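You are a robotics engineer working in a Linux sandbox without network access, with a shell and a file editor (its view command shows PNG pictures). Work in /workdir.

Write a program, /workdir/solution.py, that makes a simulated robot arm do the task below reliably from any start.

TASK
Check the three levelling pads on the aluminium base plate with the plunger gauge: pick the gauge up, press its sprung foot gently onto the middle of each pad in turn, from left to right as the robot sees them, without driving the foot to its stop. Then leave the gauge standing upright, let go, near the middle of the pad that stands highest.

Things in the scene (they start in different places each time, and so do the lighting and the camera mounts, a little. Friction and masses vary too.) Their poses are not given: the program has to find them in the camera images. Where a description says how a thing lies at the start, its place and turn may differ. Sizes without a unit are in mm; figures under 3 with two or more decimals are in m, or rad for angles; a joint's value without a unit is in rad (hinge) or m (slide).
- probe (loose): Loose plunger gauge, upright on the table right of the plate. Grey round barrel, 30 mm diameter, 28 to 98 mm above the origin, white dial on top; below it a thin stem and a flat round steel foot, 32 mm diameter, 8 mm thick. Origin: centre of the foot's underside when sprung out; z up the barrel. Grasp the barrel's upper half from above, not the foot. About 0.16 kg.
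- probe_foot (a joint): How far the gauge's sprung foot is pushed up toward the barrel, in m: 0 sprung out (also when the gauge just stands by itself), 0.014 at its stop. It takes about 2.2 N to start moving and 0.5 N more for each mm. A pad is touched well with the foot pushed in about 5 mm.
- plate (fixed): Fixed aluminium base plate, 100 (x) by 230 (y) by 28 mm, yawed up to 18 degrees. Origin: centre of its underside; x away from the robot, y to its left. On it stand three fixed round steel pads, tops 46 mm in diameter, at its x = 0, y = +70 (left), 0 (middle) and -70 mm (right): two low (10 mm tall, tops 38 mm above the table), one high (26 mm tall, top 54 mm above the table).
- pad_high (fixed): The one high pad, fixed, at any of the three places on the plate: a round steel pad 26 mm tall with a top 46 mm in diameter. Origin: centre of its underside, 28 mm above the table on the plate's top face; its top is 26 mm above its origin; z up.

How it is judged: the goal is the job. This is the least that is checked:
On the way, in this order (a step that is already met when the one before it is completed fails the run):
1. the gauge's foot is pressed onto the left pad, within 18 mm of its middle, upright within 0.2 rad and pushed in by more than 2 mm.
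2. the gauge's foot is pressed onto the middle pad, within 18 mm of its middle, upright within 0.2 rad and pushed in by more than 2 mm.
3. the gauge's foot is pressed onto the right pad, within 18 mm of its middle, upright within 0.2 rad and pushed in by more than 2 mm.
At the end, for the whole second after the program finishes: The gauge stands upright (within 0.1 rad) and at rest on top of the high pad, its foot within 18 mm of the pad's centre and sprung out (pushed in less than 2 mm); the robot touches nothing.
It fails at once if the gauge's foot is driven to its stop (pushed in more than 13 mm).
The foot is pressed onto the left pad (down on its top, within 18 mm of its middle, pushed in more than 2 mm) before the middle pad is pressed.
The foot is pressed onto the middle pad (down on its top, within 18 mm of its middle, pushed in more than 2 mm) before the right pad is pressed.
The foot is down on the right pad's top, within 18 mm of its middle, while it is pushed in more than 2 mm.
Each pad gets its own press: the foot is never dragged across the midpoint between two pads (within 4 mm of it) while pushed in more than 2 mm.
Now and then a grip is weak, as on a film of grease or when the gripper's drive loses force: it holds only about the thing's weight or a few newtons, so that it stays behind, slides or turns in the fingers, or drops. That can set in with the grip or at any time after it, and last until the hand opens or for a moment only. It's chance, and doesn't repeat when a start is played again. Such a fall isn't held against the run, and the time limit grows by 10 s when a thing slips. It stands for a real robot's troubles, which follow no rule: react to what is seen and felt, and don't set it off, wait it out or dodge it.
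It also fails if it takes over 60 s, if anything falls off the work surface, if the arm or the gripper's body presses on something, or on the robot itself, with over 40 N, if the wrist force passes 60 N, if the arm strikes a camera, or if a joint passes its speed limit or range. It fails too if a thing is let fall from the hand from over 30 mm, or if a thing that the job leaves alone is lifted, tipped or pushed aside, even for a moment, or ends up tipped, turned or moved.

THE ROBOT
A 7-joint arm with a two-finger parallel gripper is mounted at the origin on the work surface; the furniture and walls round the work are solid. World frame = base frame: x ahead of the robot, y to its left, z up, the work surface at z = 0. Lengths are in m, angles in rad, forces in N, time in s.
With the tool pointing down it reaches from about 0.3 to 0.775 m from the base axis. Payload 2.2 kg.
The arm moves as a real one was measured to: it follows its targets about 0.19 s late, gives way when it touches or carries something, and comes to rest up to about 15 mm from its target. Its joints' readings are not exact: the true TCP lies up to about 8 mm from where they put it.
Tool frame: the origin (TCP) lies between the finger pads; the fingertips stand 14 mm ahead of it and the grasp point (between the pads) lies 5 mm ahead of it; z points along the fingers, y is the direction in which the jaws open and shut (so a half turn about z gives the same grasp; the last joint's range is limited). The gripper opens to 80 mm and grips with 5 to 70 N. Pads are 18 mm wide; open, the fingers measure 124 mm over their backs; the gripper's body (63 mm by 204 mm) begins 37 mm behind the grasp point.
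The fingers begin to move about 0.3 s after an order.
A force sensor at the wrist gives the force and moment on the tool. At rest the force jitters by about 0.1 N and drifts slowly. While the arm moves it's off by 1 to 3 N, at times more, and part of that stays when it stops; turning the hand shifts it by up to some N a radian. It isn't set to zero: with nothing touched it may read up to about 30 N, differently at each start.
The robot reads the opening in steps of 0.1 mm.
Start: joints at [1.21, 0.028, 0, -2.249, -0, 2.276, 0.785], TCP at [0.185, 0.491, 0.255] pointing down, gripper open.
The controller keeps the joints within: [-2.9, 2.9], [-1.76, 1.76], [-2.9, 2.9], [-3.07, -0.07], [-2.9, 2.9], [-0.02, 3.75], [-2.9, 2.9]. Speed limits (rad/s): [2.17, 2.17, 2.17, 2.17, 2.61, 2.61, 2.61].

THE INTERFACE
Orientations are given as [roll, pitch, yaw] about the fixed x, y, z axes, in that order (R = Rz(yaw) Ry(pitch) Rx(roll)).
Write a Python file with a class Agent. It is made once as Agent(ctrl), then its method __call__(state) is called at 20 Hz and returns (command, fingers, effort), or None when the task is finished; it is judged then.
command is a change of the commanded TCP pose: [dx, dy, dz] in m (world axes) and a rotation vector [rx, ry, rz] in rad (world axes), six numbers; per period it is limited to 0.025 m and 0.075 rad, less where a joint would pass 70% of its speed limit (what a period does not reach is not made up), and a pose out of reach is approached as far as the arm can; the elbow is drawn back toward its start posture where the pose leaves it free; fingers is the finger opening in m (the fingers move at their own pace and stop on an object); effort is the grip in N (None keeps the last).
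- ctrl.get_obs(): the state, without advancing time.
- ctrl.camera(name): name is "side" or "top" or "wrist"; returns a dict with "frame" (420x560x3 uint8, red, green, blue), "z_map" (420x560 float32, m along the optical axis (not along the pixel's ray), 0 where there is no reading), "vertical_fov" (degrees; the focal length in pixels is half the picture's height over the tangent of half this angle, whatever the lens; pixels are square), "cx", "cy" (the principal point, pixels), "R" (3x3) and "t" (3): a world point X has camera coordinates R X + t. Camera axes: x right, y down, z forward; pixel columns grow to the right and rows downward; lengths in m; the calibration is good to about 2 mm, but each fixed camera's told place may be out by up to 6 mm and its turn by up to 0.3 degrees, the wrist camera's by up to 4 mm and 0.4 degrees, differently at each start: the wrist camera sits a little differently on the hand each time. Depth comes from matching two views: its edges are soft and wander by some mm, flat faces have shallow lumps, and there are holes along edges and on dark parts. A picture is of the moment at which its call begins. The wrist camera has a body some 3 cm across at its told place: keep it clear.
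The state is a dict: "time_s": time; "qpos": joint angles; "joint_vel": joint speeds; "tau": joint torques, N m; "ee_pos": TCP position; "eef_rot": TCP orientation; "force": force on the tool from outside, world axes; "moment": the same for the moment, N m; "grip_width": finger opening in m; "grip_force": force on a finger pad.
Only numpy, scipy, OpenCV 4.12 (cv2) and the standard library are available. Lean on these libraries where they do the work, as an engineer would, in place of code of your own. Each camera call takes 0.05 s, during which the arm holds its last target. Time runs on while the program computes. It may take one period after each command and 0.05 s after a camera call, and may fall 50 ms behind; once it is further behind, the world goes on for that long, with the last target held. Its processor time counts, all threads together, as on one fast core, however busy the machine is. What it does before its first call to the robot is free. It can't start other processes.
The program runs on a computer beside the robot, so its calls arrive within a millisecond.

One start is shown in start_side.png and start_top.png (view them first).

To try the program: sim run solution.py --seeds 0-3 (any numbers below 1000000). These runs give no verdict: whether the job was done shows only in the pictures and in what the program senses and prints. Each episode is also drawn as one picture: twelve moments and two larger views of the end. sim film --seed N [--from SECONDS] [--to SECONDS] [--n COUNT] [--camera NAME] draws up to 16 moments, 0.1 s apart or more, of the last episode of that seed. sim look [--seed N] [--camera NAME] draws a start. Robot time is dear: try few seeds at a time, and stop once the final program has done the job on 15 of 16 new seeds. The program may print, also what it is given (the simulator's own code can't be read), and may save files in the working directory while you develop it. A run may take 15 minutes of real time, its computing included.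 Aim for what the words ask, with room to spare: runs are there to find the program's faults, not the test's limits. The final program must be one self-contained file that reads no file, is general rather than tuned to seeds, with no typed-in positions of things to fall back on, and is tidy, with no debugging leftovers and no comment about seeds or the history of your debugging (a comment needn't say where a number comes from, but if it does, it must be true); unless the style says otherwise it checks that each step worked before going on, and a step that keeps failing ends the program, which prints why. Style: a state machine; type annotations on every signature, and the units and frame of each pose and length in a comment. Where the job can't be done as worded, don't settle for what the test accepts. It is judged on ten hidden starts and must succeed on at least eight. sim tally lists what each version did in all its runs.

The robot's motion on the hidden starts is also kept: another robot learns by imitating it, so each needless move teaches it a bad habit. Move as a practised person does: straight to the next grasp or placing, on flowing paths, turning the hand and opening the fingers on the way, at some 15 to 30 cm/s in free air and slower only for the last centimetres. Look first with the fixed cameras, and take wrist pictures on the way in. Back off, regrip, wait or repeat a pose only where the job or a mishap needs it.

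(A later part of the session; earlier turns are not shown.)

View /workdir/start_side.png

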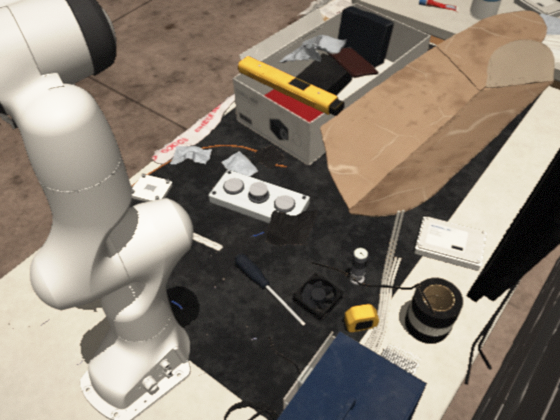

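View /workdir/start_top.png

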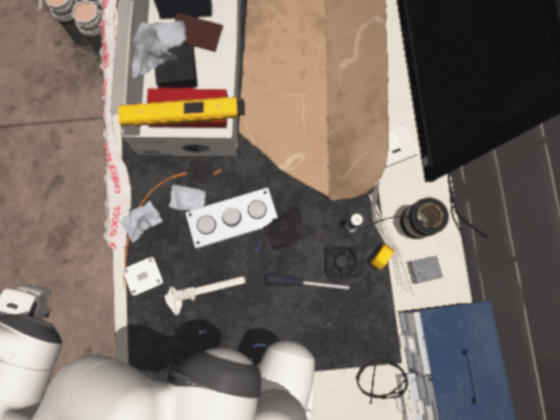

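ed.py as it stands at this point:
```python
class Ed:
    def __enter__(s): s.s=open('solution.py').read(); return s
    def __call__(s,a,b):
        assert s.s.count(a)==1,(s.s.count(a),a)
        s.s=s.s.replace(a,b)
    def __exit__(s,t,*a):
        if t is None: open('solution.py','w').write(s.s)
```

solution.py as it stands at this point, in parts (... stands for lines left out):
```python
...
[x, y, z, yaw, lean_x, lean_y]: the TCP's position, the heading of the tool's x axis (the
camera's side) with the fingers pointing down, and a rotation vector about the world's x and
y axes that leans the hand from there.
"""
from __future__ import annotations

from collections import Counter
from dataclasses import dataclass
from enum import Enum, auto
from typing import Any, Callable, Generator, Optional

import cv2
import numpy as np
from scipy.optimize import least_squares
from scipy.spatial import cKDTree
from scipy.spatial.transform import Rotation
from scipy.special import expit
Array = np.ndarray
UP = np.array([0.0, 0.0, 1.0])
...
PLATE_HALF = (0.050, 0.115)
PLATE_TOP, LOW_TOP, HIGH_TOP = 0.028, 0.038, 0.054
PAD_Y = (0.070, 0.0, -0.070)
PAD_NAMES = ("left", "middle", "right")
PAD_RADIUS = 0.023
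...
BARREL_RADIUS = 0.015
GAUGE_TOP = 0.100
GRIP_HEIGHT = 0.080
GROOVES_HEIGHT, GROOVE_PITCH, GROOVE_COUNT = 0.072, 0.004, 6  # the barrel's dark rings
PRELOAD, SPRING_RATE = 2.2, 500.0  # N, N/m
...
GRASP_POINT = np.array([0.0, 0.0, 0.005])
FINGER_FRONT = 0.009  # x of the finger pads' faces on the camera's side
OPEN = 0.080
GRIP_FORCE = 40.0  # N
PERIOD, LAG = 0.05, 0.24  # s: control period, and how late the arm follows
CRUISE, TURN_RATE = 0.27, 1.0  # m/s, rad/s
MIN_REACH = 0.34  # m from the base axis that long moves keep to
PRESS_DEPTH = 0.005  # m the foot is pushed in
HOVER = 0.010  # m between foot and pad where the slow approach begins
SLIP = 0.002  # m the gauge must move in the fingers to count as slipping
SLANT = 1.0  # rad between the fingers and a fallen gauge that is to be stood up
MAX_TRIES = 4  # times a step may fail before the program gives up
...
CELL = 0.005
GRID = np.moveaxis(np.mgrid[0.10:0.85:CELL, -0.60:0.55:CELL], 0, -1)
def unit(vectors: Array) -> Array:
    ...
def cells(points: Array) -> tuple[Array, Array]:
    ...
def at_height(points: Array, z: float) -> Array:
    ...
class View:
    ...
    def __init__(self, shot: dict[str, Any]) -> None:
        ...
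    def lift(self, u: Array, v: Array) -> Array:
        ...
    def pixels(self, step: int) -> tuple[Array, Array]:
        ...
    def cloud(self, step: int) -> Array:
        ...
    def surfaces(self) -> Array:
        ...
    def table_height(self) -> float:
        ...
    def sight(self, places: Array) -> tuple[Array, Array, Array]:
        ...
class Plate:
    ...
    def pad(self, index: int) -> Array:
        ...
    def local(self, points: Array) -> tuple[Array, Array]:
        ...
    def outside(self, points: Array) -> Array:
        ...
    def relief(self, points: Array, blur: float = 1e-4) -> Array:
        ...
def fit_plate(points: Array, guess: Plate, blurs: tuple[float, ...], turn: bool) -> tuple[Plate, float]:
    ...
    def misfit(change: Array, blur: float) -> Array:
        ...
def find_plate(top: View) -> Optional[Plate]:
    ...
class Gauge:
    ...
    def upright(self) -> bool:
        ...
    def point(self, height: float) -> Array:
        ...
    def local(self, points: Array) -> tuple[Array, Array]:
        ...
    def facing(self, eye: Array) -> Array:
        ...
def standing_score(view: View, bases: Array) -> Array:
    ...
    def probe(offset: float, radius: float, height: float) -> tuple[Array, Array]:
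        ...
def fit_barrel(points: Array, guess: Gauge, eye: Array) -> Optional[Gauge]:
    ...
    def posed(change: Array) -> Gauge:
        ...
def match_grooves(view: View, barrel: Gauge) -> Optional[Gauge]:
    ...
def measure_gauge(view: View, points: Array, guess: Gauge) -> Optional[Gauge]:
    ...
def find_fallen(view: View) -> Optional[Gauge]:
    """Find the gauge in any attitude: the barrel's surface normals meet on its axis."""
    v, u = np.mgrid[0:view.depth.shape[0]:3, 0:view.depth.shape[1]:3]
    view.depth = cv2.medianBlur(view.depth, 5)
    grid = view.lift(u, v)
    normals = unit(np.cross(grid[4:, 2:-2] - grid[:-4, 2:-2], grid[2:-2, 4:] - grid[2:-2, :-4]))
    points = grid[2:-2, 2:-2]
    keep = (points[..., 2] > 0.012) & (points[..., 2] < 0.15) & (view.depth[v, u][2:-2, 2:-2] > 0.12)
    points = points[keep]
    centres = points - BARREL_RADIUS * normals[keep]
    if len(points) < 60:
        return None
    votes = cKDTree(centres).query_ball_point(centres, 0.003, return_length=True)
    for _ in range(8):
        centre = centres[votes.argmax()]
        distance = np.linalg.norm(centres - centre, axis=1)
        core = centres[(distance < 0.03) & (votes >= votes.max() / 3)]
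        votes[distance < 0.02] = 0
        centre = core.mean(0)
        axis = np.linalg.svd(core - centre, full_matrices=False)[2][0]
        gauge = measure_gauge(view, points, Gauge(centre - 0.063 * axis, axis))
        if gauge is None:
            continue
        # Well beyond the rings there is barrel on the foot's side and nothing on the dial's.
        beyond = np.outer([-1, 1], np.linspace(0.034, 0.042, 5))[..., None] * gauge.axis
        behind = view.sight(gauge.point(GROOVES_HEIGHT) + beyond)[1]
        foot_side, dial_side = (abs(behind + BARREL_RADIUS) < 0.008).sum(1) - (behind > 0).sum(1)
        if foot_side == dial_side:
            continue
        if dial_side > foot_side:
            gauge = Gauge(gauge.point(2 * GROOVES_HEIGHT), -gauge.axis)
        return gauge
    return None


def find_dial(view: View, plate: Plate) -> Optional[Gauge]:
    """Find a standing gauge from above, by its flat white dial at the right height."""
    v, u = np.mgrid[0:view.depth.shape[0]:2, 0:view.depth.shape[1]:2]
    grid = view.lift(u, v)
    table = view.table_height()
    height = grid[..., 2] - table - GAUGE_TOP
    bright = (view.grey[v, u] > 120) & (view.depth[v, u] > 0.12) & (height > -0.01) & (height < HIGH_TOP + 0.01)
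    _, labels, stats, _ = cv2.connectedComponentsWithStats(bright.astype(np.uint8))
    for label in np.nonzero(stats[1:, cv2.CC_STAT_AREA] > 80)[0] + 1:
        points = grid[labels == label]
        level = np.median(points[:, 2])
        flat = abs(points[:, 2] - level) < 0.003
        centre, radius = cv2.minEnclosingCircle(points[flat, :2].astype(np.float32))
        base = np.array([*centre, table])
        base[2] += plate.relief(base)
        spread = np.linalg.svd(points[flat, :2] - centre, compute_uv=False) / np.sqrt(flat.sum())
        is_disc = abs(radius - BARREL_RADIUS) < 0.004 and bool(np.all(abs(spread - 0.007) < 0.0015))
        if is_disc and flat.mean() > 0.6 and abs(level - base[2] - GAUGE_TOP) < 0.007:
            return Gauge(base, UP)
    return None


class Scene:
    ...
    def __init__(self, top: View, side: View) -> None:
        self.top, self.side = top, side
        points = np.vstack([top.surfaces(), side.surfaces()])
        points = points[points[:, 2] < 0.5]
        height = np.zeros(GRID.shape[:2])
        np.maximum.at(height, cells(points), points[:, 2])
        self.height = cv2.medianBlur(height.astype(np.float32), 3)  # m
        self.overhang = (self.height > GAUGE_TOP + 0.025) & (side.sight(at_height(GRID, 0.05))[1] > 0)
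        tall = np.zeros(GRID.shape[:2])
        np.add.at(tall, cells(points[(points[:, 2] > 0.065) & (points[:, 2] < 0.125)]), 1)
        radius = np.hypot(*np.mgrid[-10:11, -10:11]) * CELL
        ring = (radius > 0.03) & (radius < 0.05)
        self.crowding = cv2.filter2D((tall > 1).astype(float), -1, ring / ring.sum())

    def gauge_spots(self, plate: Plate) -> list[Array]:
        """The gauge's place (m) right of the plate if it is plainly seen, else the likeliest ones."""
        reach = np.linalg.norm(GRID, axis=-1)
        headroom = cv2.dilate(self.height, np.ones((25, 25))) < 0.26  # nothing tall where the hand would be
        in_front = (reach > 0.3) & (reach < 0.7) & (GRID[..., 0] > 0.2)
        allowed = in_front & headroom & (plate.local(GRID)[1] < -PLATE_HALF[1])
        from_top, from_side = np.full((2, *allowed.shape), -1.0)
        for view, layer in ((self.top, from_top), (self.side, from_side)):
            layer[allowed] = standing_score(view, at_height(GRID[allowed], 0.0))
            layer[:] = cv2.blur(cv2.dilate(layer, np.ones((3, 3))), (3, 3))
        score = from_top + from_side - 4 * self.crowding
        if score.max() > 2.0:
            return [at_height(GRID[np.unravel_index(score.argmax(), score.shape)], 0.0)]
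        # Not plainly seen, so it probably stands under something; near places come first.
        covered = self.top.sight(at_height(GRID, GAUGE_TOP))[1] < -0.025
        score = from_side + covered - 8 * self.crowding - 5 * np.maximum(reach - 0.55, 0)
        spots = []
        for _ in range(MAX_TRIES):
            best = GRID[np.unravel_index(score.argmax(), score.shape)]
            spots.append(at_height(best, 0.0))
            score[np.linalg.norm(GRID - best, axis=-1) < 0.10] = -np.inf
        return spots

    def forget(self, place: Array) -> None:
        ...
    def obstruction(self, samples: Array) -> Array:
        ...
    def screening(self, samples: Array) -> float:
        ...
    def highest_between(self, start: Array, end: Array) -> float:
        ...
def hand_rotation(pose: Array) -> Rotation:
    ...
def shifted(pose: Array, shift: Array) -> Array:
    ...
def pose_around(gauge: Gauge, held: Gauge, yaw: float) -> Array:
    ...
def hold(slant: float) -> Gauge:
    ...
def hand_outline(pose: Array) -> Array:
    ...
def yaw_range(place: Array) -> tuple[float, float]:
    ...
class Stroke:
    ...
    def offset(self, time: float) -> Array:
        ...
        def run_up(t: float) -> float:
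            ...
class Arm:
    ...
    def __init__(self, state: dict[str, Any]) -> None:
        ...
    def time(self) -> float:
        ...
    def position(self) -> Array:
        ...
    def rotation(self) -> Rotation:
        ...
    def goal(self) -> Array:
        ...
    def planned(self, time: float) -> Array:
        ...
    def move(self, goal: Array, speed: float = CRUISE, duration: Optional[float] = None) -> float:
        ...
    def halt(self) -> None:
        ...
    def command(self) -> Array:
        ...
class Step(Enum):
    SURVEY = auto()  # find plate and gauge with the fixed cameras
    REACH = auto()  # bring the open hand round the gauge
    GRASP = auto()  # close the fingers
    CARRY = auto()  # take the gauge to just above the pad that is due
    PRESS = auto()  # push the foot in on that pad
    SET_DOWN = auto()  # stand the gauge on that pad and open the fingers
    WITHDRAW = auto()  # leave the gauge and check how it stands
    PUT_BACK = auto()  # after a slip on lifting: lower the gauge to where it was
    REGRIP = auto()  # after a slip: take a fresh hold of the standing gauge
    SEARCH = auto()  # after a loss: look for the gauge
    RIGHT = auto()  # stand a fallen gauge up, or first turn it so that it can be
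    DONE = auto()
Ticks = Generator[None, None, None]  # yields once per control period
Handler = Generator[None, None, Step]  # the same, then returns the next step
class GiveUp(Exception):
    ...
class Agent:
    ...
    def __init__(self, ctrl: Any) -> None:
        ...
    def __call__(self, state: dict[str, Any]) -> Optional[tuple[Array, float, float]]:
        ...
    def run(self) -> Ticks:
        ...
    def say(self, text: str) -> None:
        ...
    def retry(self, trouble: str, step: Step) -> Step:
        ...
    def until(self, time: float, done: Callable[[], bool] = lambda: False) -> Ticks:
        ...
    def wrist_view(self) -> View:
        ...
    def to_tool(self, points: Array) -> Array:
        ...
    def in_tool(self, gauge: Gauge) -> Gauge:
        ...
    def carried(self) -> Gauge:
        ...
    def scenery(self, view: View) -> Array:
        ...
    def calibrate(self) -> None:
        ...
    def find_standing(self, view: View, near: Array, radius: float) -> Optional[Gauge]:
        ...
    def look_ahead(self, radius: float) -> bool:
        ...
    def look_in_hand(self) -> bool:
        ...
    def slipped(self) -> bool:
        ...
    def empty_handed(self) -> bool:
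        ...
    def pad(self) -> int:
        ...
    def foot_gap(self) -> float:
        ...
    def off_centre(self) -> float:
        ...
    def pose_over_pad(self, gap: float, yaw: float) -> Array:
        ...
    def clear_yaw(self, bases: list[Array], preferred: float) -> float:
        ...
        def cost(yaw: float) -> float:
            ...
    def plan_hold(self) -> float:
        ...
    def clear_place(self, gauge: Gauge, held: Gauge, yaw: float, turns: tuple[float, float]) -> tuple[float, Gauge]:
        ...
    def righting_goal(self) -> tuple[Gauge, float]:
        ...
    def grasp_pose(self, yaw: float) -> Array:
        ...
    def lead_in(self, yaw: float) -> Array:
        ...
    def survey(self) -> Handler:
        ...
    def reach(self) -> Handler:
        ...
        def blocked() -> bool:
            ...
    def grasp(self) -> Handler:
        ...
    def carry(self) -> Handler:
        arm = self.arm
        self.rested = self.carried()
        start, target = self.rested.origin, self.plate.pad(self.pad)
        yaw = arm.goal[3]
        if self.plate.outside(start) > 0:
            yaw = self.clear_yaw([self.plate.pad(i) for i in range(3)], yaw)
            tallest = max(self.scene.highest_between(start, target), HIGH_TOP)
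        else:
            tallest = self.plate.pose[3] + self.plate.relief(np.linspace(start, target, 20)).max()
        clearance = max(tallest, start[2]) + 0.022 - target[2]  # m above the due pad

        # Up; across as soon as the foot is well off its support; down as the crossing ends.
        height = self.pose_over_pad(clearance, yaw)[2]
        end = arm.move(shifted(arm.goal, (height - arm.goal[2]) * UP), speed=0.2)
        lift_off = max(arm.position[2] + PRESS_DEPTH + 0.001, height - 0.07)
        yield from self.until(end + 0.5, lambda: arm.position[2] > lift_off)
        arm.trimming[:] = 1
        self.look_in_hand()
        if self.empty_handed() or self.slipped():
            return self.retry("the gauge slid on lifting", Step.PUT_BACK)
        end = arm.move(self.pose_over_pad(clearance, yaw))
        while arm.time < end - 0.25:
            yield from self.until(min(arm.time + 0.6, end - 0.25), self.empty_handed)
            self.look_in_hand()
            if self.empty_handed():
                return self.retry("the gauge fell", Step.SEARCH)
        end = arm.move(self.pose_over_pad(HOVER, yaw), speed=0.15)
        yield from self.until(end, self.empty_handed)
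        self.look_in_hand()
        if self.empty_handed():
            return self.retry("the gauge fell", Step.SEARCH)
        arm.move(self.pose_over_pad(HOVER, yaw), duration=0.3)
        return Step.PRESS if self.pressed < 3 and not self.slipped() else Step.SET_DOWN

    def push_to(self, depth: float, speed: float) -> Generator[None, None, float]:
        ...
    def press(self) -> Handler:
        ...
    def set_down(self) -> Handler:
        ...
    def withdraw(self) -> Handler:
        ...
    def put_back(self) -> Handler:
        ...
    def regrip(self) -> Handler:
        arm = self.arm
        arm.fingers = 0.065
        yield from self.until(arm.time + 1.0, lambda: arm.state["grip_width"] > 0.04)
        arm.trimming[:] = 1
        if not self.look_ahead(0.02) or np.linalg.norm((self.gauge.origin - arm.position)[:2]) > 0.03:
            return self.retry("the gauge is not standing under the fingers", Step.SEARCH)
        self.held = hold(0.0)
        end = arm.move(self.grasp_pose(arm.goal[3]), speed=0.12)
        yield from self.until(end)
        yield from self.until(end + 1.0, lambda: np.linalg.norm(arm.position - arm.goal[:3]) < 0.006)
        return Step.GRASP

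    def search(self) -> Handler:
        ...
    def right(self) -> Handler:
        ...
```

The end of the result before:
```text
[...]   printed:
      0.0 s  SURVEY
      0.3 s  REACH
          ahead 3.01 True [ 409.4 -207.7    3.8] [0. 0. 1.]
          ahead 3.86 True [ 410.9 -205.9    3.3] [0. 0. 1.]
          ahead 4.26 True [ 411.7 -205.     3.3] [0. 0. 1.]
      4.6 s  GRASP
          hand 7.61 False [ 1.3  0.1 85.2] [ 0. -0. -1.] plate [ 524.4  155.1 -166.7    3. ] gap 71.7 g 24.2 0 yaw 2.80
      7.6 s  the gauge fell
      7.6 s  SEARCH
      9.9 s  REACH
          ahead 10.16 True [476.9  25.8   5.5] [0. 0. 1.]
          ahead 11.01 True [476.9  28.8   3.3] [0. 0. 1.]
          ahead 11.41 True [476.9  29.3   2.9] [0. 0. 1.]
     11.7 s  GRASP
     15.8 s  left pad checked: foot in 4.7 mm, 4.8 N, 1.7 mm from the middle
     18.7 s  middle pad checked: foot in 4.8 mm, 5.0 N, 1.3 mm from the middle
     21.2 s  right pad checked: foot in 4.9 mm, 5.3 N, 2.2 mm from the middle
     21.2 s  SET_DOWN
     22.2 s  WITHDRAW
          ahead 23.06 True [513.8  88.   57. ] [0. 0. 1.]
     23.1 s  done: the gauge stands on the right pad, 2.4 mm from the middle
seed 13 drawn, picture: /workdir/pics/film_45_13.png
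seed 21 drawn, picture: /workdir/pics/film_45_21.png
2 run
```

```bash
cd /workdir; python3 - <<'E'
from ed import Ed
with Ed() as rep:
    rep('''        flat = abs(points[:, 2] - level) < 0.003
''','''        flat = abs(points[:, 2] - level) < 0.003
        if flat.mean() < 0.6:
            continue
''')
    rep("if is_disc and flat.mean() > 0.6 and abs","if is_disc and abs")
    rep('''        covered = self.top.sight(at_height(GRID, GAUGE_TOP))[1] < -0.025
        score = from_side + covered''','''        score = from_side + self.covered''')
    rep('''        self.overhang = (self.height > GAUGE_TOP + 0.025) & (side.sight(at_height(GRID, 0.05))[1] > 0)
''','''        # Where a gauge would be hidden from above, and where free space is seen under something.
        self.covered = top.sight(at_height(GRID, GAUGE_TOP))[1] < -0.025
        self.overhang = (self.height > GAUGE_TOP + 0.025) & (side.sight(at_height(GRID, 0.05))[1] > 0)
        # The share of a ring round each cell that is taken by things about as tall as the gauge.
''')
    rep('''        if not self.look_ahead(0.02) or np.linalg.norm((self.gauge.origin - arm.position)[:2]) > 0.03:
''','''        there = self.look_ahead(0.02) or self.scene.covered[cells(self.gauge.origin)]
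        if not there or np.linalg.norm((self.gauge.origin - arm.position)[:2]) > 0.03:
''')
    rep('''                return self.retry("the gauge fell", Step.SEARCH)
        end = arm.move(self.pose_over_pad(HOVER''','''                return self.retry("the gauge fell", Step.SEARCH)
            arm.move(self.pose_over_pad(clearance, yaw), duration=0.4)
        end = arm.move(self.pose_over_pad(HOVER''')
    rep('''    view.depth = cv2.medianBlur(view.depth, 5)
''','''    view = copy(view)
    view.depth = cv2.medianBlur(view.depth, 5)
''')
    rep("from dataclasses","from copy import copy\nfrom dataclasses")
E
sed -n '/^class Step/,$p' solution.py; bash god.sh 3 0.0 | grep -v -E "KEY|hand .* True|PRESS";  bash god.sh 19 6.0 | grep -v -E "KEY|hand .* True|PRESS"
```

```text
class Step(Enum):
    SURVEY = auto()  # find plate and gauge with the fixed cameras
    REACH = auto()  # bring the open hand round the gauge
    GRASP = auto()  # close the fingers
    CARRY = auto()  # take the gauge to just above the pad that is due
    PRESS = auto()  # push the foot in on that pad
    SET_DOWN = auto()  # stand the gauge on that pad and open the fingers
    WITHDRAW = auto()  # leave the gauge and check how it stands
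    PUT_BACK = auto()  # after a slip on lifting: lower the gauge to where it was
    REGRIP = auto()  # after a slip: take a fresh hold of the standing gauge
    SEARCH = auto()  # after a loss: look for the gauge
    RIGHT = auto()  # stand a fallen gauge up, or first turn it so that it can be
    DONE = auto()


Ticks = Generator[None, None, None]  # yields once per control period
Handler = Generator[None, None, Step]  # the same, then returns the next step


class GiveUp(Exception):
    """The job cannot be finished."""


class Agent:
    """The state machine: each Step has a handler of its name."""

    plate: Plate
    scene: Scene
    gauge: Gauge  # where the gauge was last seen
    rested: Gauge  # where it was last lifted from

    def __init__(self, ctrl: Any) -> None:
        self.ctrl = ctrl
        self.arm = Arm(ctrl.get_obs())
        self.mount_error = np.zeros(3)  # m, tool frame: the wrist camera's told place less its true one
        self.spots: list[Array] = []  # m, where the gauge may be, until the wrist camera has seen it
        self.held = hold(0.0)  # tool frame: the gauge as last seen in the fingers
        self.gripped: Optional[Gauge] = None  # tool frame: as first seen after closing them
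        self.table = 0.0  # m, the table's z as the wrist camera saw it when searching
        self.pressed = 0  # pads checked so far
        self.failures: Counter[str] = Counter()
        self.ticks = self.run()

    def __call__(self, state: dict[str, Any]) -> Optional[tuple[Array, float, float]]:
        self.arm.state = state
        if next(self.ticks, Step.DONE) is Step.DONE:
            return None
        return self.arm.command(), self.arm.fingers, GRIP_FORCE

    def run(self) -> Ticks:
        """Go from step to step until the job is done or given up."""
        step = Step.SURVEY
        try:
            while step is not Step.DONE:
                self.say(step.name)
                step = yield from getattr(self, step.name.lower())()
        except GiveUp as reason:
            self.say(f"giving up: {reason}")

    def say(self, text: str) -> None:
        print(f"{self.arm.time:5.1f} s  {text}")

    def retry(self, trouble: str, step: Step) -> Step:
        """Count a failure and go on with step, unless it keeps happening."""
        self.failures[trouble] += 1
        if self.failures[trouble] >= MAX_TRIES:
            raise GiveUp(f"{trouble}, {MAX_TRIES} times")
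        self.say(trouble)
        return step

    def until(self, time: float, done: Callable[[], bool] = lambda: False) -> Ticks:
        """Let the arm move on until a time (s), or until done."""
        while self.arm.time < time and not done():
            yield

    # ---- looking and feeling

    def wrist_view(self) -> View:
        """A wrist picture, with the arm's state of the same moment."""
        self.arm.state = self.ctrl.get_obs()
        view = View(self.ctrl.camera("wrist"))
        view.eye = view.eye - self.arm.rotation.apply(self.mount_error)
        return view

    def to_tool(self, points: Array) -> Array:
        """World points in the tool frame (m)."""
        return (points - self.arm.position) @ self.arm.rotation.as_matrix()

    def in_tool(self, gauge: Gauge) -> Gauge:
        """A gauge pose in the tool frame."""
        return Gauge(self.to_tool(gauge.origin), self.arm.rotation.inv().apply(gauge.axis))

    def carried(self) -> Gauge:
        """Where the gauge is if it sits in the fingers as last seen."""
        rotation = self.arm.rotation
        return Gauge(self.arm.position + rotation.apply(self.held.origin), rotation.apply(self.held.axis))

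    def scenery(self, view: View) -> Array:
        """The picture's points (m) without those of the fingers."""
        points = view.cloud(3)
        x, y, z = self.to_tool(points).T
        return points[(abs(x) > 0.02) | (z > 0.018) | (abs(y) < self.arm.state["grip_width"] / 2 - 0.002)]

    def calibrate(self) -> None:
        """Measure the wrist camera's mounting error from where it sees the open fingers."""
        points = self.to_tool(self.wrist_view().cloud(2))
        points = points[(abs(points[:, 0]) < 0.02) & (points[:, 2] > 0) & (points[:, 2] < 0.008)]
        one, other = points[points[:, 1] > 0.03], points[points[:, 1] < -0.03]
        if min(len(one), len(other)) > 30:
            x = np.percentile(np.append(one[:, 0], other[:, 0]), 70) - FINGER_FRONT
            y = (np.percentile(one[:, 1], 8) + np.percentile(other[:, 1], 92)) / 2
            self.mount_error = np.clip([x, y, 0], -0.005, 0.005)

    def find_standing(self, view: View, near: Array, radius: float) -> Optional[Gauge]:
        """The gauge standing on table or plate within radius (m) of a place (m)."""
        steps = np.arange(-radius, radius + CELL / 2, CELL)
        bases = at_height(np.stack(np.meshgrid(steps, steps), -1).reshape(-1, 2) + near[:2], view.table_height())
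        bases[:, 2] += self.plate.relief(bases)
        score = standing_score(view, bases)
        if score.max() < 0.3:
            return None
        best = bases[score.argmax()]
        peak = (score > score.max() - 0.01) & (np.linalg.norm(bases - best, axis=1) < 0.03)
        barrel = fit_barrel(self.scenery(view), Gauge(np.median(bases[peak], axis=0), UP), view.eye)
        if barrel is None or not barrel.upright:
            return None
        ringed = match_grooves(view, barrel)
        if ringed is None and radius > 0.1 and self.scene.crowding[cells(best)] > 0.07:
            return None  # it may be a corner of something bigger
        return Gauge((ringed or barrel).point(0.05) - 0.05 * UP, UP)

    def look_ahead(self, radius: float) -> bool:
        """Update the pose of the gauge that the hand is reaching for; False if it is not seen."""
        view = self.wrist_view()
        if self.gauge.upright:
            seen = self.find_standing(view, self.gauge.origin, radius) or find_dial(view, self.plate)
        else:
            seen = measure_gauge(view, self.scenery(view), self.gauge)
        self.gauge = seen or self.gauge
        return seen is not None

    def look_in_hand(self) -> bool:
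        """Update the plate's pose and the gauge's seat in the fingers; False if the gauge is not seen."""
        view = self.wrist_view()
        points, expected = self.scenery(view), self.carried()
        if np.isfinite(view.sight(np.array([self.plate.pad(i) for i in range(3)]))[1]).sum() >= 2:
            beside_gauge = points[expected.local(points)[0] > 0.022]
            plate, share = fit_plate(beside_gauge, self.plate, (0.003, 0.001), turn=False)
            if share > 0.7:
                self.plate = plate
        seen = measure_gauge(view, points, expected)
        self.gauge = seen or expected
        if seen is not None:
            self.held = self.in_tool(seen)
            self.gripped = self.gripped or self.held
        return seen is not None

    def slipped(self) -> bool:
        """Whether the gauge has slid or turned in the fingers since they closed."""
        if self.gripped is None:
            return False
        moved = self.held.origin - self.gripped.origin
        return bool(abs(moved @ self.held.axis) > SLIP or np.linalg.norm(moved) > 6 * SLIP)

    def empty_handed(self) -> bool:
        return self.arm.state["grip_width"] < 2 * BARREL_RADIUS - 0.003

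    # ---- where to go

    @property
    def pad(self) -> int:
        """The pad that is due: each in turn, then the high one."""
        return self.pressed if self.pressed < 3 else self.plate.high

    def foot_gap(self) -> float:
        """Height (m) of the sprung-out foot above the due pad; negative when it is pushed in."""
        return float(self.carried().origin[2] - self.plate.pad(self.pad)[2])

    def off_centre(self) -> float:
        """Distance (m) of the foot from the due pad's middle."""
        return float(np.linalg.norm((self.carried().origin - self.plate.pad(self.pad))[:2]))

    def pose_over_pad(self, gap: float, yaw: float) -> Array:
        """The hand pose at a yaw (rad) with the gauge upright, gap (m) above the due pad."""
        return pose_around(Gauge(self.plate.pad(self.pad) + gap * UP, UP), self.held, yaw)

    def clear_yaw(self, bases: list[Array], preferred: float) -> float:
        """The yaw (rad) near the preferred one that best keeps the hand clear of its surroundings
        with the gauge upright at each base (m). The camera stays on the robot's side, from where
        it can look under overhangs."""
        sight_line = np.linspace([0.02, 0, 0.03], [0.13, 0, -0.13], 16)  # m, tool frame: barrel to camera
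        highest = min(yaw_range(base)[1] for base in bases)

        def cost(yaw: float) -> float:
            pose = pose_around(Gauge(np.zeros(3), UP), self.held, yaw)
            hand, sight = hand_outline(pose), hand_rotation(pose).apply(sight_line) + pose[:3]
            in_the_way = sum(self.scene.obstruction(hand + base) + self.scene.screening(sight + base) for base in bases)
            return in_the_way + 0.5 * abs(yaw - preferred)

        return float(min([*np.arange(1.3, highest, 0.1), np.clip(preferred, 1.3, highest)], key=cost))

    def plan_hold(self) -> float:
        """Choose how to hold the gauge and return the hand's yaw (rad).

        A fallen gauge is taken at a slant, so that the hand leans one way to pick it up and the
        other way to stand it up. That needs room, and a foot that points to the left or toward
        the robot; otherwise the gauge is first taken from straight above, to be turned."""
        if self.gauge.upright:
            self.held = hold(0.0)
            return self.clear_yaw([self.gauge.origin], 2.4)
        low, high = yaw_range(self.gauge.point(GRIP_HEIGHT))
        heading = float(low + (np.arctan2(-self.gauge.axis[1], -self.gauge.axis[0]) - low) % (2 * np.pi))
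        if heading > high:
            self.held = hold(-np.pi / 2)
            return heading - np.pi
        crowded = self.scene.obstruction(hand_outline(pose_around(self.gauge, hold(SLANT), heading))) > 2
        self.held = hold(np.pi / 2 if crowded or heading < high - 2.2 else SLANT)
        return heading

    def clear_place(self, gauge: Gauge, held: Gauge, yaw: float, turns: tuple[float, float]) -> tuple[float, Gauge]:
        """Shift a gauge pose given at the origin to nearby clear table, with room for the hand holding
        it so (tool frame) at a yaw (rad) that is within turns (rad) of the place's bearing.
        Returns the cost of the best place and the pose there."""
        places = at_height(GRID[::4, ::4].reshape(-1, 2), self.table)
        turn = yaw - np.arctan2(places[:, 1], places[:, 0])
        places = places[(abs(np.linalg.norm(places, axis=1) - 0.43) < 0.07) & (turn > turns[0]) & (turn < turns[1])]
        axis = np.linspace(gauge.point(-0.02), gauge.point(GAUGE_TOP + 0.02), 12)
        body = [axis + [x, y, 0] for x in (-0.025, 0, 0.025) for y in (-0.025, 0, 0.025)]
        samples = np.vstack([hand_outline(pose_around(gauge, held, yaw)), *body])
        cost = self.scene.obstruction(samples + places[:, None]) + 3 * np.linalg.norm(places - self.arm.position, axis=1)
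        return float(cost.min()), Gauge(gauge.origin + places[cost.argmin()], gauge.axis)

    def righting_goal(self) -> tuple[Gauge, float]:
        """The fallen gauge's next pose and the hand's yaw (rad) for it: standing if it is held at
        a slant, else lying so that it can be taken at a slant."""
        options = []
        if abs(self.held.axis[0]) < 0.95:
            for yaw in (1.2, 1.5, 1.8):
                options.append((*self.clear_place(Gauge(-0.002 * UP, UP), self.held, yaw, (1.1, 1.7)), yaw))
        else:
            for heading in (1.8, 2.3, 2.8):
                axis = -np.array([np.cos(heading), np.sin(heading), 0.0])
                lying = Gauge((BARREL_RADIUS + 0.001) * UP - GRIP_HEIGHT * axis, axis)
                yaw = heading if self.held.axis[0] < 0 else heading - np.pi
                options.append((*self.clear_place(lying, hold(SLANT), heading, (1.7, 3.0)), yaw))
        return min(options, key=lambda option: option[0])[1:]

    def grasp_pose(self, yaw: float) -> Array:
        """The hand pose at a yaw (rad) for closing on the gauge, fingertips off the table."""
        pose = pose_around(self.gauge, self.held, yaw)
        return pose if self.gauge.upright else shifted(pose, 0.003 * UP)

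    def lead_in(self, yaw: float) -> Array:
        """The hand pose at a yaw (rad) from which to go down to the gauge. Coming in from the
        camera's side keeps a standing gauge in view."""
        side = 0.045 if self.gauge.upright else 0.0
        return shifted(self.grasp_pose(yaw), np.array([side * np.cos(yaw), side * np.sin(yaw), 0.07]))

    # ---- the steps

    def survey(self) -> Handler:
        top, side = View(self.ctrl.camera("top")), View(self.ctrl.camera("side"))
        self.calibrate()
        for view in (top, side):
            view.eye = view.eye - view.table_height() * UP
        plate = find_plate(top)
        if plate is not None:
            self.plate, self.scene = plate, Scene(top, side)
            self.spots = self.scene.gauge_spots(plate)
            self.gauge = Gauge(self.spots[0], UP)
            self.scene.forget(self.gauge.origin)
        yield
        return self.retry("the plate is not in sight", Step.SURVEY) if plate is None else Step.REACH

    def reach(self) -> Handler:
        arm = self.arm
        yaw = self.plan_hold()
        end = arm.move(self.lead_in(yaw))
        yield from self.until(end - (1.0 if len(self.spots) > 1 else 0.45))
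        while not self.look_ahead(0.15 if len(self.spots) > 1 else 0.04) and self.spots:
            if arm.time > end + 0.6:
                self.spots.pop(0)
                if not self.spots:
                    return self.retry("the gauge is not where it was expected", Step.SEARCH)
                self.gauge = Gauge(self.spots[0], UP)
                return self.retry("the gauge is not at the likeliest place", Step.REACH)
            yield from self.until(arm.time + 0.15)
        self.spots = []
        self.scene.forget(self.gauge.origin)
        if np.linalg.norm((self.lead_in(yaw) - arm.goal)[:2]) > 0.025:
            arm.halt()
            yaw = self.plan_hold()
            end = arm.move(self.lead_in(yaw))
        yield from self.until(end - 0.4 if self.gauge.upright else end + LAG)

        end = arm.move(self.grasp_pose(yaw), speed=0.15)
        free_force = np.array(arm.state["force"])

        def blocked() -> bool:
            return bool(np.linalg.norm(arm.state["force"] - free_force) > 15)

        for before_end in (0.35, -0.05):
            yield from self.until(end - before_end, blocked)
            if self.look_ahead(0.01):
                arm.move(self.grasp_pose(yaw), duration=0.35)
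        yield from self.until(end + 1.5, lambda: blocked() or np.linalg.norm(arm.position - arm.goal[:3]) < 0.006)
        if blocked():
            arm.halt()
            yield from self.until(arm.move(self.lead_in(yaw)))
            return self.retry("the hand ran into something", Step.SEARCH)
        if np.linalg.norm(arm.position - arm.goal[:3]) > 0.015:
            raise GiveUp("the arm cannot reach the gauge")
        return Step.GRASP

    def grasp(self) -> Handler:
        arm = self.arm
        arm.fingers = 0.0
        yield from self.until(arm.time + 1.5, lambda: arm.state["grip_width"] < 2 * BARREL_RADIUS + 0.003)
        arm.trimming[:] = 0
        yield from self.until(arm.time + 0.3, lambda: arm.state["grip_force"] > GRIP_FORCE / 2)
        if self.empty_handed() or arm.state["grip_width"] > 2 * BARREL_RADIUS + 0.004:
            return self.retry("the fingers did not close on the barrel", Step.SEARCH)
        self.held, self.gripped = self.in_tool(self.gauge), None
        if not self.gauge.upright:
            return Step.RIGHT
        self.look_in_hand()
        return Step.CARRY

    def carry(self) -> Handler:
        arm = self.arm
        self.rested = self.carried()
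        start, target = self.rested.origin, self.plate.pad(self.pad)
        yaw = arm.goal[3]
        if self.plate.outside(start) > 0:
            yaw = self.clear_yaw([self.plate.pad(i) for i in range(3)], yaw)
            tallest = max(self.scene.highest_between(start, target), HIGH_TOP)
        else:
            tallest = self.plate.pose[3] + self.plate.relief(np.linspace(start, target, 20)).max()
        clearance = max(tallest, start[2]) + 0.022 - target[2]  # m above the due pad

        # Up; across as soon as the foot is well off its support; down as the crossing ends.
        height = self.pose_over_pad(clearance, yaw)[2]
        end = arm.move(shifted(arm.goal, (height - arm.goal[2]) * UP), speed=0.2)
        lift_off = max(arm.position[2] + PRESS_DEPTH + 0.001, height - 0.07)
        yield from self.until(end + 0.5, lambda: arm.position[2] > lift_off)
        arm.trimming[:] = 1
        self.look_in_hand()
        if self.empty_handed() or self.slipped():
            return self.retry("the gauge slid on lifting", Step.PUT_BACK)
        end = arm.move(self.pose_over_pad(clearance, yaw))
        while arm.time < end - 0.25:
            yield from self.until(min(arm.time + 0.6, end - 0.25), self.empty_handed)
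            self.look_in_hand()
            if self.empty_handed():
                return self.retry("the gauge fell", Step.SEARCH)
            arm.move(self.pose_over_pad(clearance, yaw), duration=0.4)
        end = arm.move(self.pose_over_pad(HOVER, yaw), speed=0.15)
        yield from self.until(end, self.empty_handed)
        self.look_in_hand()
        if self.empty_handed():
            return self.retry("the gauge fell", Step.SEARCH)
        arm.move(self.pose_over_pad(HOVER, yaw), duration=0.3)
        return Step.PRESS if self.pressed < 3 and not self.slipped() else Step.SET_DOWN

    def push_to(self, depth: float, speed: float) -> Generator[None, None, float]:
        """Lower the hand at up to speed (m/s) until the foot is pushed in by depth (m), as told
        by the hand's height or by the spring's force, whichever comes first; returns that force (N)."""
        arm = self.arm
        arm.trimming[2] = 0
        deadline = arm.time + 4.0
        free = [arm.state["force"][2]]
        while True:
            gap = self.foot_gap()
            if gap > 0.002:
                free.append(arm.state["force"][2])
            else:
                arm.trimming[:2] = 0
            force = arm.state["force"][2] - np.median(free[-6:])
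            to_go = depth + gap
            if force > PRELOAD + 1.0:
                to_go = min(to_go, depth + 0.002 - (force - PRELOAD) / SPRING_RATE)
            if to_go < 0.0007 or arm.time > deadline or self.empty_handed():
                return float(force)
            if not 0.002 < gap < HOVER or self.off_centre() < 0.008:
                arm.rest[2] -= PERIOD * np.clip(4.0 * to_go, 0.010, speed)
            yield

    def press(self) -> Handler:
        force = yield from self.push_to(PRESS_DEPTH, 0.035)
        yield from self.until(self.arm.time + 0.1)
        self.look_in_hand()
        if self.empty_handed():
            return self.retry("the gauge left the fingers", Step.SEARCH)
        if self.slipped():
            return self.retry("the gauge slid in the fingers", Step.SET_DOWN)
        pushed = -self.foot_gap()
        if self.off_centre() > 0.012:
            return self.retry("the foot missed the pad's middle", Step.CARRY)
        if pushed < PRESS_DEPTH - 0.0015:
            return self.retry(f"the press on the {PAD_NAMES[self.pad]} pad was too light", Step.PRESS)
        self.say(f"{PAD_NAMES[self.pad]} pad checked: foot in {1000 * pushed:.1f} mm, {force:.1f} N, "
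                 f"{1000 * self.off_centre():.1f} mm from the middle")
        last_pad = self.pad
        self.pressed += 1
        return Step.SET_DOWN if self.pad == last_pad else Step.CARRY

    def set_down(self) -> Handler:
        arm = self.arm
        pushed = -self.foot_gap()
        if pushed > 0.001:  # ease off; the arm itself gives way and has friction
            yield from self.until(arm.move(shifted(arm.goal, (2 * pushed + 0.007) * UP), duration=0.4))
        else:
            yield from self.push_to(0.0, 0.03)
        self.gauge = Gauge(at_height(self.carried().origin, self.plate.pad(self.pad)[2]), UP)
        if self.pressed < 3:
            return Step.REGRIP
        arm.fingers = OPEN
        yield from self.until(arm.time + 1.5, lambda: arm.state["grip_width"] > 0.05)
        return Step.WITHDRAW

    def withdraw(self) -> Handler:
        arm = self.arm
        arm.trimming[:] = 1
        end = arm.move(shifted(arm.goal, arm.rotation.apply([0, 0, -0.06])), speed=0.2)
        yield from self.until(end + LAG)
        if not self.look_ahead(0.02):
            return self.retry("the gauge is not standing where it was left", Step.SEARCH)
        miss = np.linalg.norm((self.gauge.origin - self.plate.pad(self.pad))[:2])  # m
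        if miss > 0.012:
            return self.retry("the gauge stands off the pad's middle", Step.REACH)
        self.say(f"done: the gauge stands on the {PAD_NAMES[self.pad]} pad, {1000 * miss:.1f} mm from the middle")
        return Step.DONE

    def put_back(self) -> Handler:
        arm = self.arm
        arm.halt()
        yield from self.until(arm.time + 2 * LAG, self.empty_handed)
        self.look_in_hand()
        if not self.empty_handed():
            down = pose_around(self.rested, self.held, arm.goal[3])
            yield from self.until(arm.move(down, speed=0.1) + LAG, self.empty_handed)
            arm.halt()
        self.gauge = self.rested
        return Step.REGRIP

    def regrip(self) -> Handler:
        arm = self.arm
        arm.fingers = 0.065
        yield from self.until(arm.time + 1.0, lambda: arm.state["grip_width"] > 0.04)
        arm.trimming[:] = 1
        there = self.look_ahead(0.02) or self.scene.covered[cells(self.gauge.origin)]
        if not there or np.linalg.norm((self.gauge.origin - arm.position)[:2]) > 0.03:
            return self.retry("the gauge is not standing under the fingers", Step.SEARCH)
        self.held = hold(0.0)
        end = arm.move(self.grasp_pose(arm.goal[3]), speed=0.12)
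        yield from self.until(end)
        yield from self.until(end + 1.0, lambda: np.linalg.norm(arm.position - arm.goal[:3]) < 0.006)
        return Step.GRASP

    def search(self) -> Handler:
        arm = self.arm
        arm.halt()
        arm.fingers = OPEN
        arm.trimming[:] = 1
        yield from self.until(arm.time + 1.0, lambda: arm.state["grip_width"] > 0.05)
        last = at_height(self.gauge.point(GRIP_HEIGHT), 0.0)
        yield from self.until(arm.move(shifted(arm.goal, (0.22 - arm.goal[2]) * UP)) - 0.3)
        # Places to look from: rad round the base and m outward from where it was last, m high.
        for turn, ahead, height in ((0, -0.03, 0.26), (0, -0.12, 0.19), (-0.35, -0.04, 0.26),
                                    (0, 0.08, 0.28), (0.35, -0.04, 0.26)):
            reach = np.clip(np.linalg.norm(last) + ahead, MIN_REACH, 0.65)
            place = at_height(reach * Rotation.from_rotvec(turn * UP).apply(unit(last)), height)
            yield from self.until(arm.move(np.array([*place, min(2.6, yaw_range(place)[1]), 0, 0])) + LAG)
            view = self.wrist_view()
            seen = find_dial(view, self.plate) or find_fallen(view)
            if seen is not None:
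                self.gauge, self.table = seen, view.table_height()
                return Step.REACH
        raise GiveUp("the gauge is nowhere to be seen")

    def right(self) -> Handler:
        arm = self.arm
        arm.trimming[:] = 1
        goal, yaw = self.righting_goal()
        clearance = (HIGH_TOP + 0.02) * UP  # m
        yield from self.until(arm.move(shifted(arm.goal, clearance), speed=0.2) - 0.1)
        yield from self.until(arm.move(shifted(pose_around(goal, self.held, yaw), clearance)), self.empty_handed)
        self.look_in_hand()
        if self.empty_handed():
            return self.retry("the gauge fell", Step.SEARCH)
        yield from self.until(arm.move(pose_around(goal, self.held, yaw), speed=0.1) + 2 * LAG)
        self.gauge = goal
        return self.retry("the gauge had to be righted", Step.SEARCH)
seed 3: ran (22.95 s, 0.25 s of it while the program computed)
  peaks (forces smoothed over 0.04 s; joint_speed as a share of its limit): {'wrist_N': 3.98, 'joint_speed': 0.64}
  printed:
      0.0 s  SURVEY
      0.3 s  REACH
          ahead 2.92 True [ 454.5 -161.2    5.2] [0. 0. 1.]
          ahead 3.73 True [ 455.5 -159.6    4.6] [0. 0. 1.]
          ahead 4.12 True [ 456.1 -158.6    4.6] [0. 0. 1.]
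      4.4 s  GRASP
      5.3 s  CARRY
          hand 5.92 False [ 1.3  0.6 81.1] [ 0.01 -0.01 -1.  ] plate [459.3 109.4  97.9  -1.6] gap 4.7 g 33.6 0 yaw 2.90
          hand 6.03 False [ 1.3  0.6 81.1] [ 0.01 -0.01 -1.  ] plate [459.3 109.4  97.9  -1.6] gap 25.0 g 24.2 0 yaw 2.90
      6.0 s  the gauge fell
      6.0 s  SEARCH
      7.9 s  REACH
          ahead 8.28 True [ 458.6 -167.1    6.8] [0. 0. 1.]
          ahead 9.12 True [ 460.2 -163.3    4.3] [0. 0. 1.]
          ahead 9.53 True [ 460.3 -162.3    4.1] [0. 0. 1.]
      9.8 s  GRASP
     10.7 s  CARRY
     14.6 s  left pad checked: foot in 4.7 mm, 4.3 N, 1.9 mm from the middle
     14.6 s  CARRY
     17.1 s  middle pad checked: foot in 4.9 mm, 5.3 N, 0.1 mm from the middle
     17.1 s  CARRY
     19.6 s  right pad checked: foot in 4.9 mm, 5.2 N, 2.2 mm from the middle
     19.6 s  SET_DOWN
     20.6 s  WITHDRAW
          ahead 21.48 True [473.3  40.2  58.4] [0. 0. 1.]
     21.5 s  done: the gauge stands on the right pad, 3.2 mm from the middle
seed 3 drawn, picture: /workdir/pics/film_46_3.png
1 run
seed 19: ran (25.09 s, 0.29 s of it while the program computed)
  peaks (forces smoothed over 0.04 s; joint_speed as a share of its limit): {'wrist_N': 14.35, 'joint_speed': 0.55}
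  printed:
      0.0 s  SURVEY
      0.3 s  REACH
          ahead 2.98 False [ 425. -195.    0.] [0. 0. 1.]
          ahead 3.13 True [ 424.9 -208.6    2.8] [0. 0. 1.]
          ahead 3.88 True [ 426.7 -206.9    2.6] [0. 0. 1.]
          ahead 4.28 True [ 427.7 -205.9    2.5] [0. 0. 1.]
      4.4 s  GRASP
      5.3 s  CARRY
     10.3 s  left pad checked: foot in 4.8 mm, 5.1 N, 2.0 mm from the middle
     10.3 s  CARRY
     12.8 s  the gauge slid in the fingers
     12.8 s  SET_DOWN
     13.2 s  REGRIP
          ahead 13.68 True [431.4 251.   40. ] [0. 0. 1.]
     14.3 s  GRASP
     15.0 s  CARRY
     17.3 s  middle pad checked: foot in 4.7 mm, 4.8 N, 1.8 mm from the middle
     17.3 s  CARRY
     19.8 s  right pad checked: foot in 5.0 mm, 5.4 N, 1.5 mm from the middle
     19.8 s  CARRY
     21.5 s  SET_DOWN
     22.7 s  WITHDRAW
          ahead 23.58 True [437.2 316.9  58.6] [0. 0. 1.]
     23.6 s  done: the gauge stands on the left pad, 1.2 mm from the middle
seed 19 drawn, picture: /workdir/pics/film_47_19.png
1 run
```

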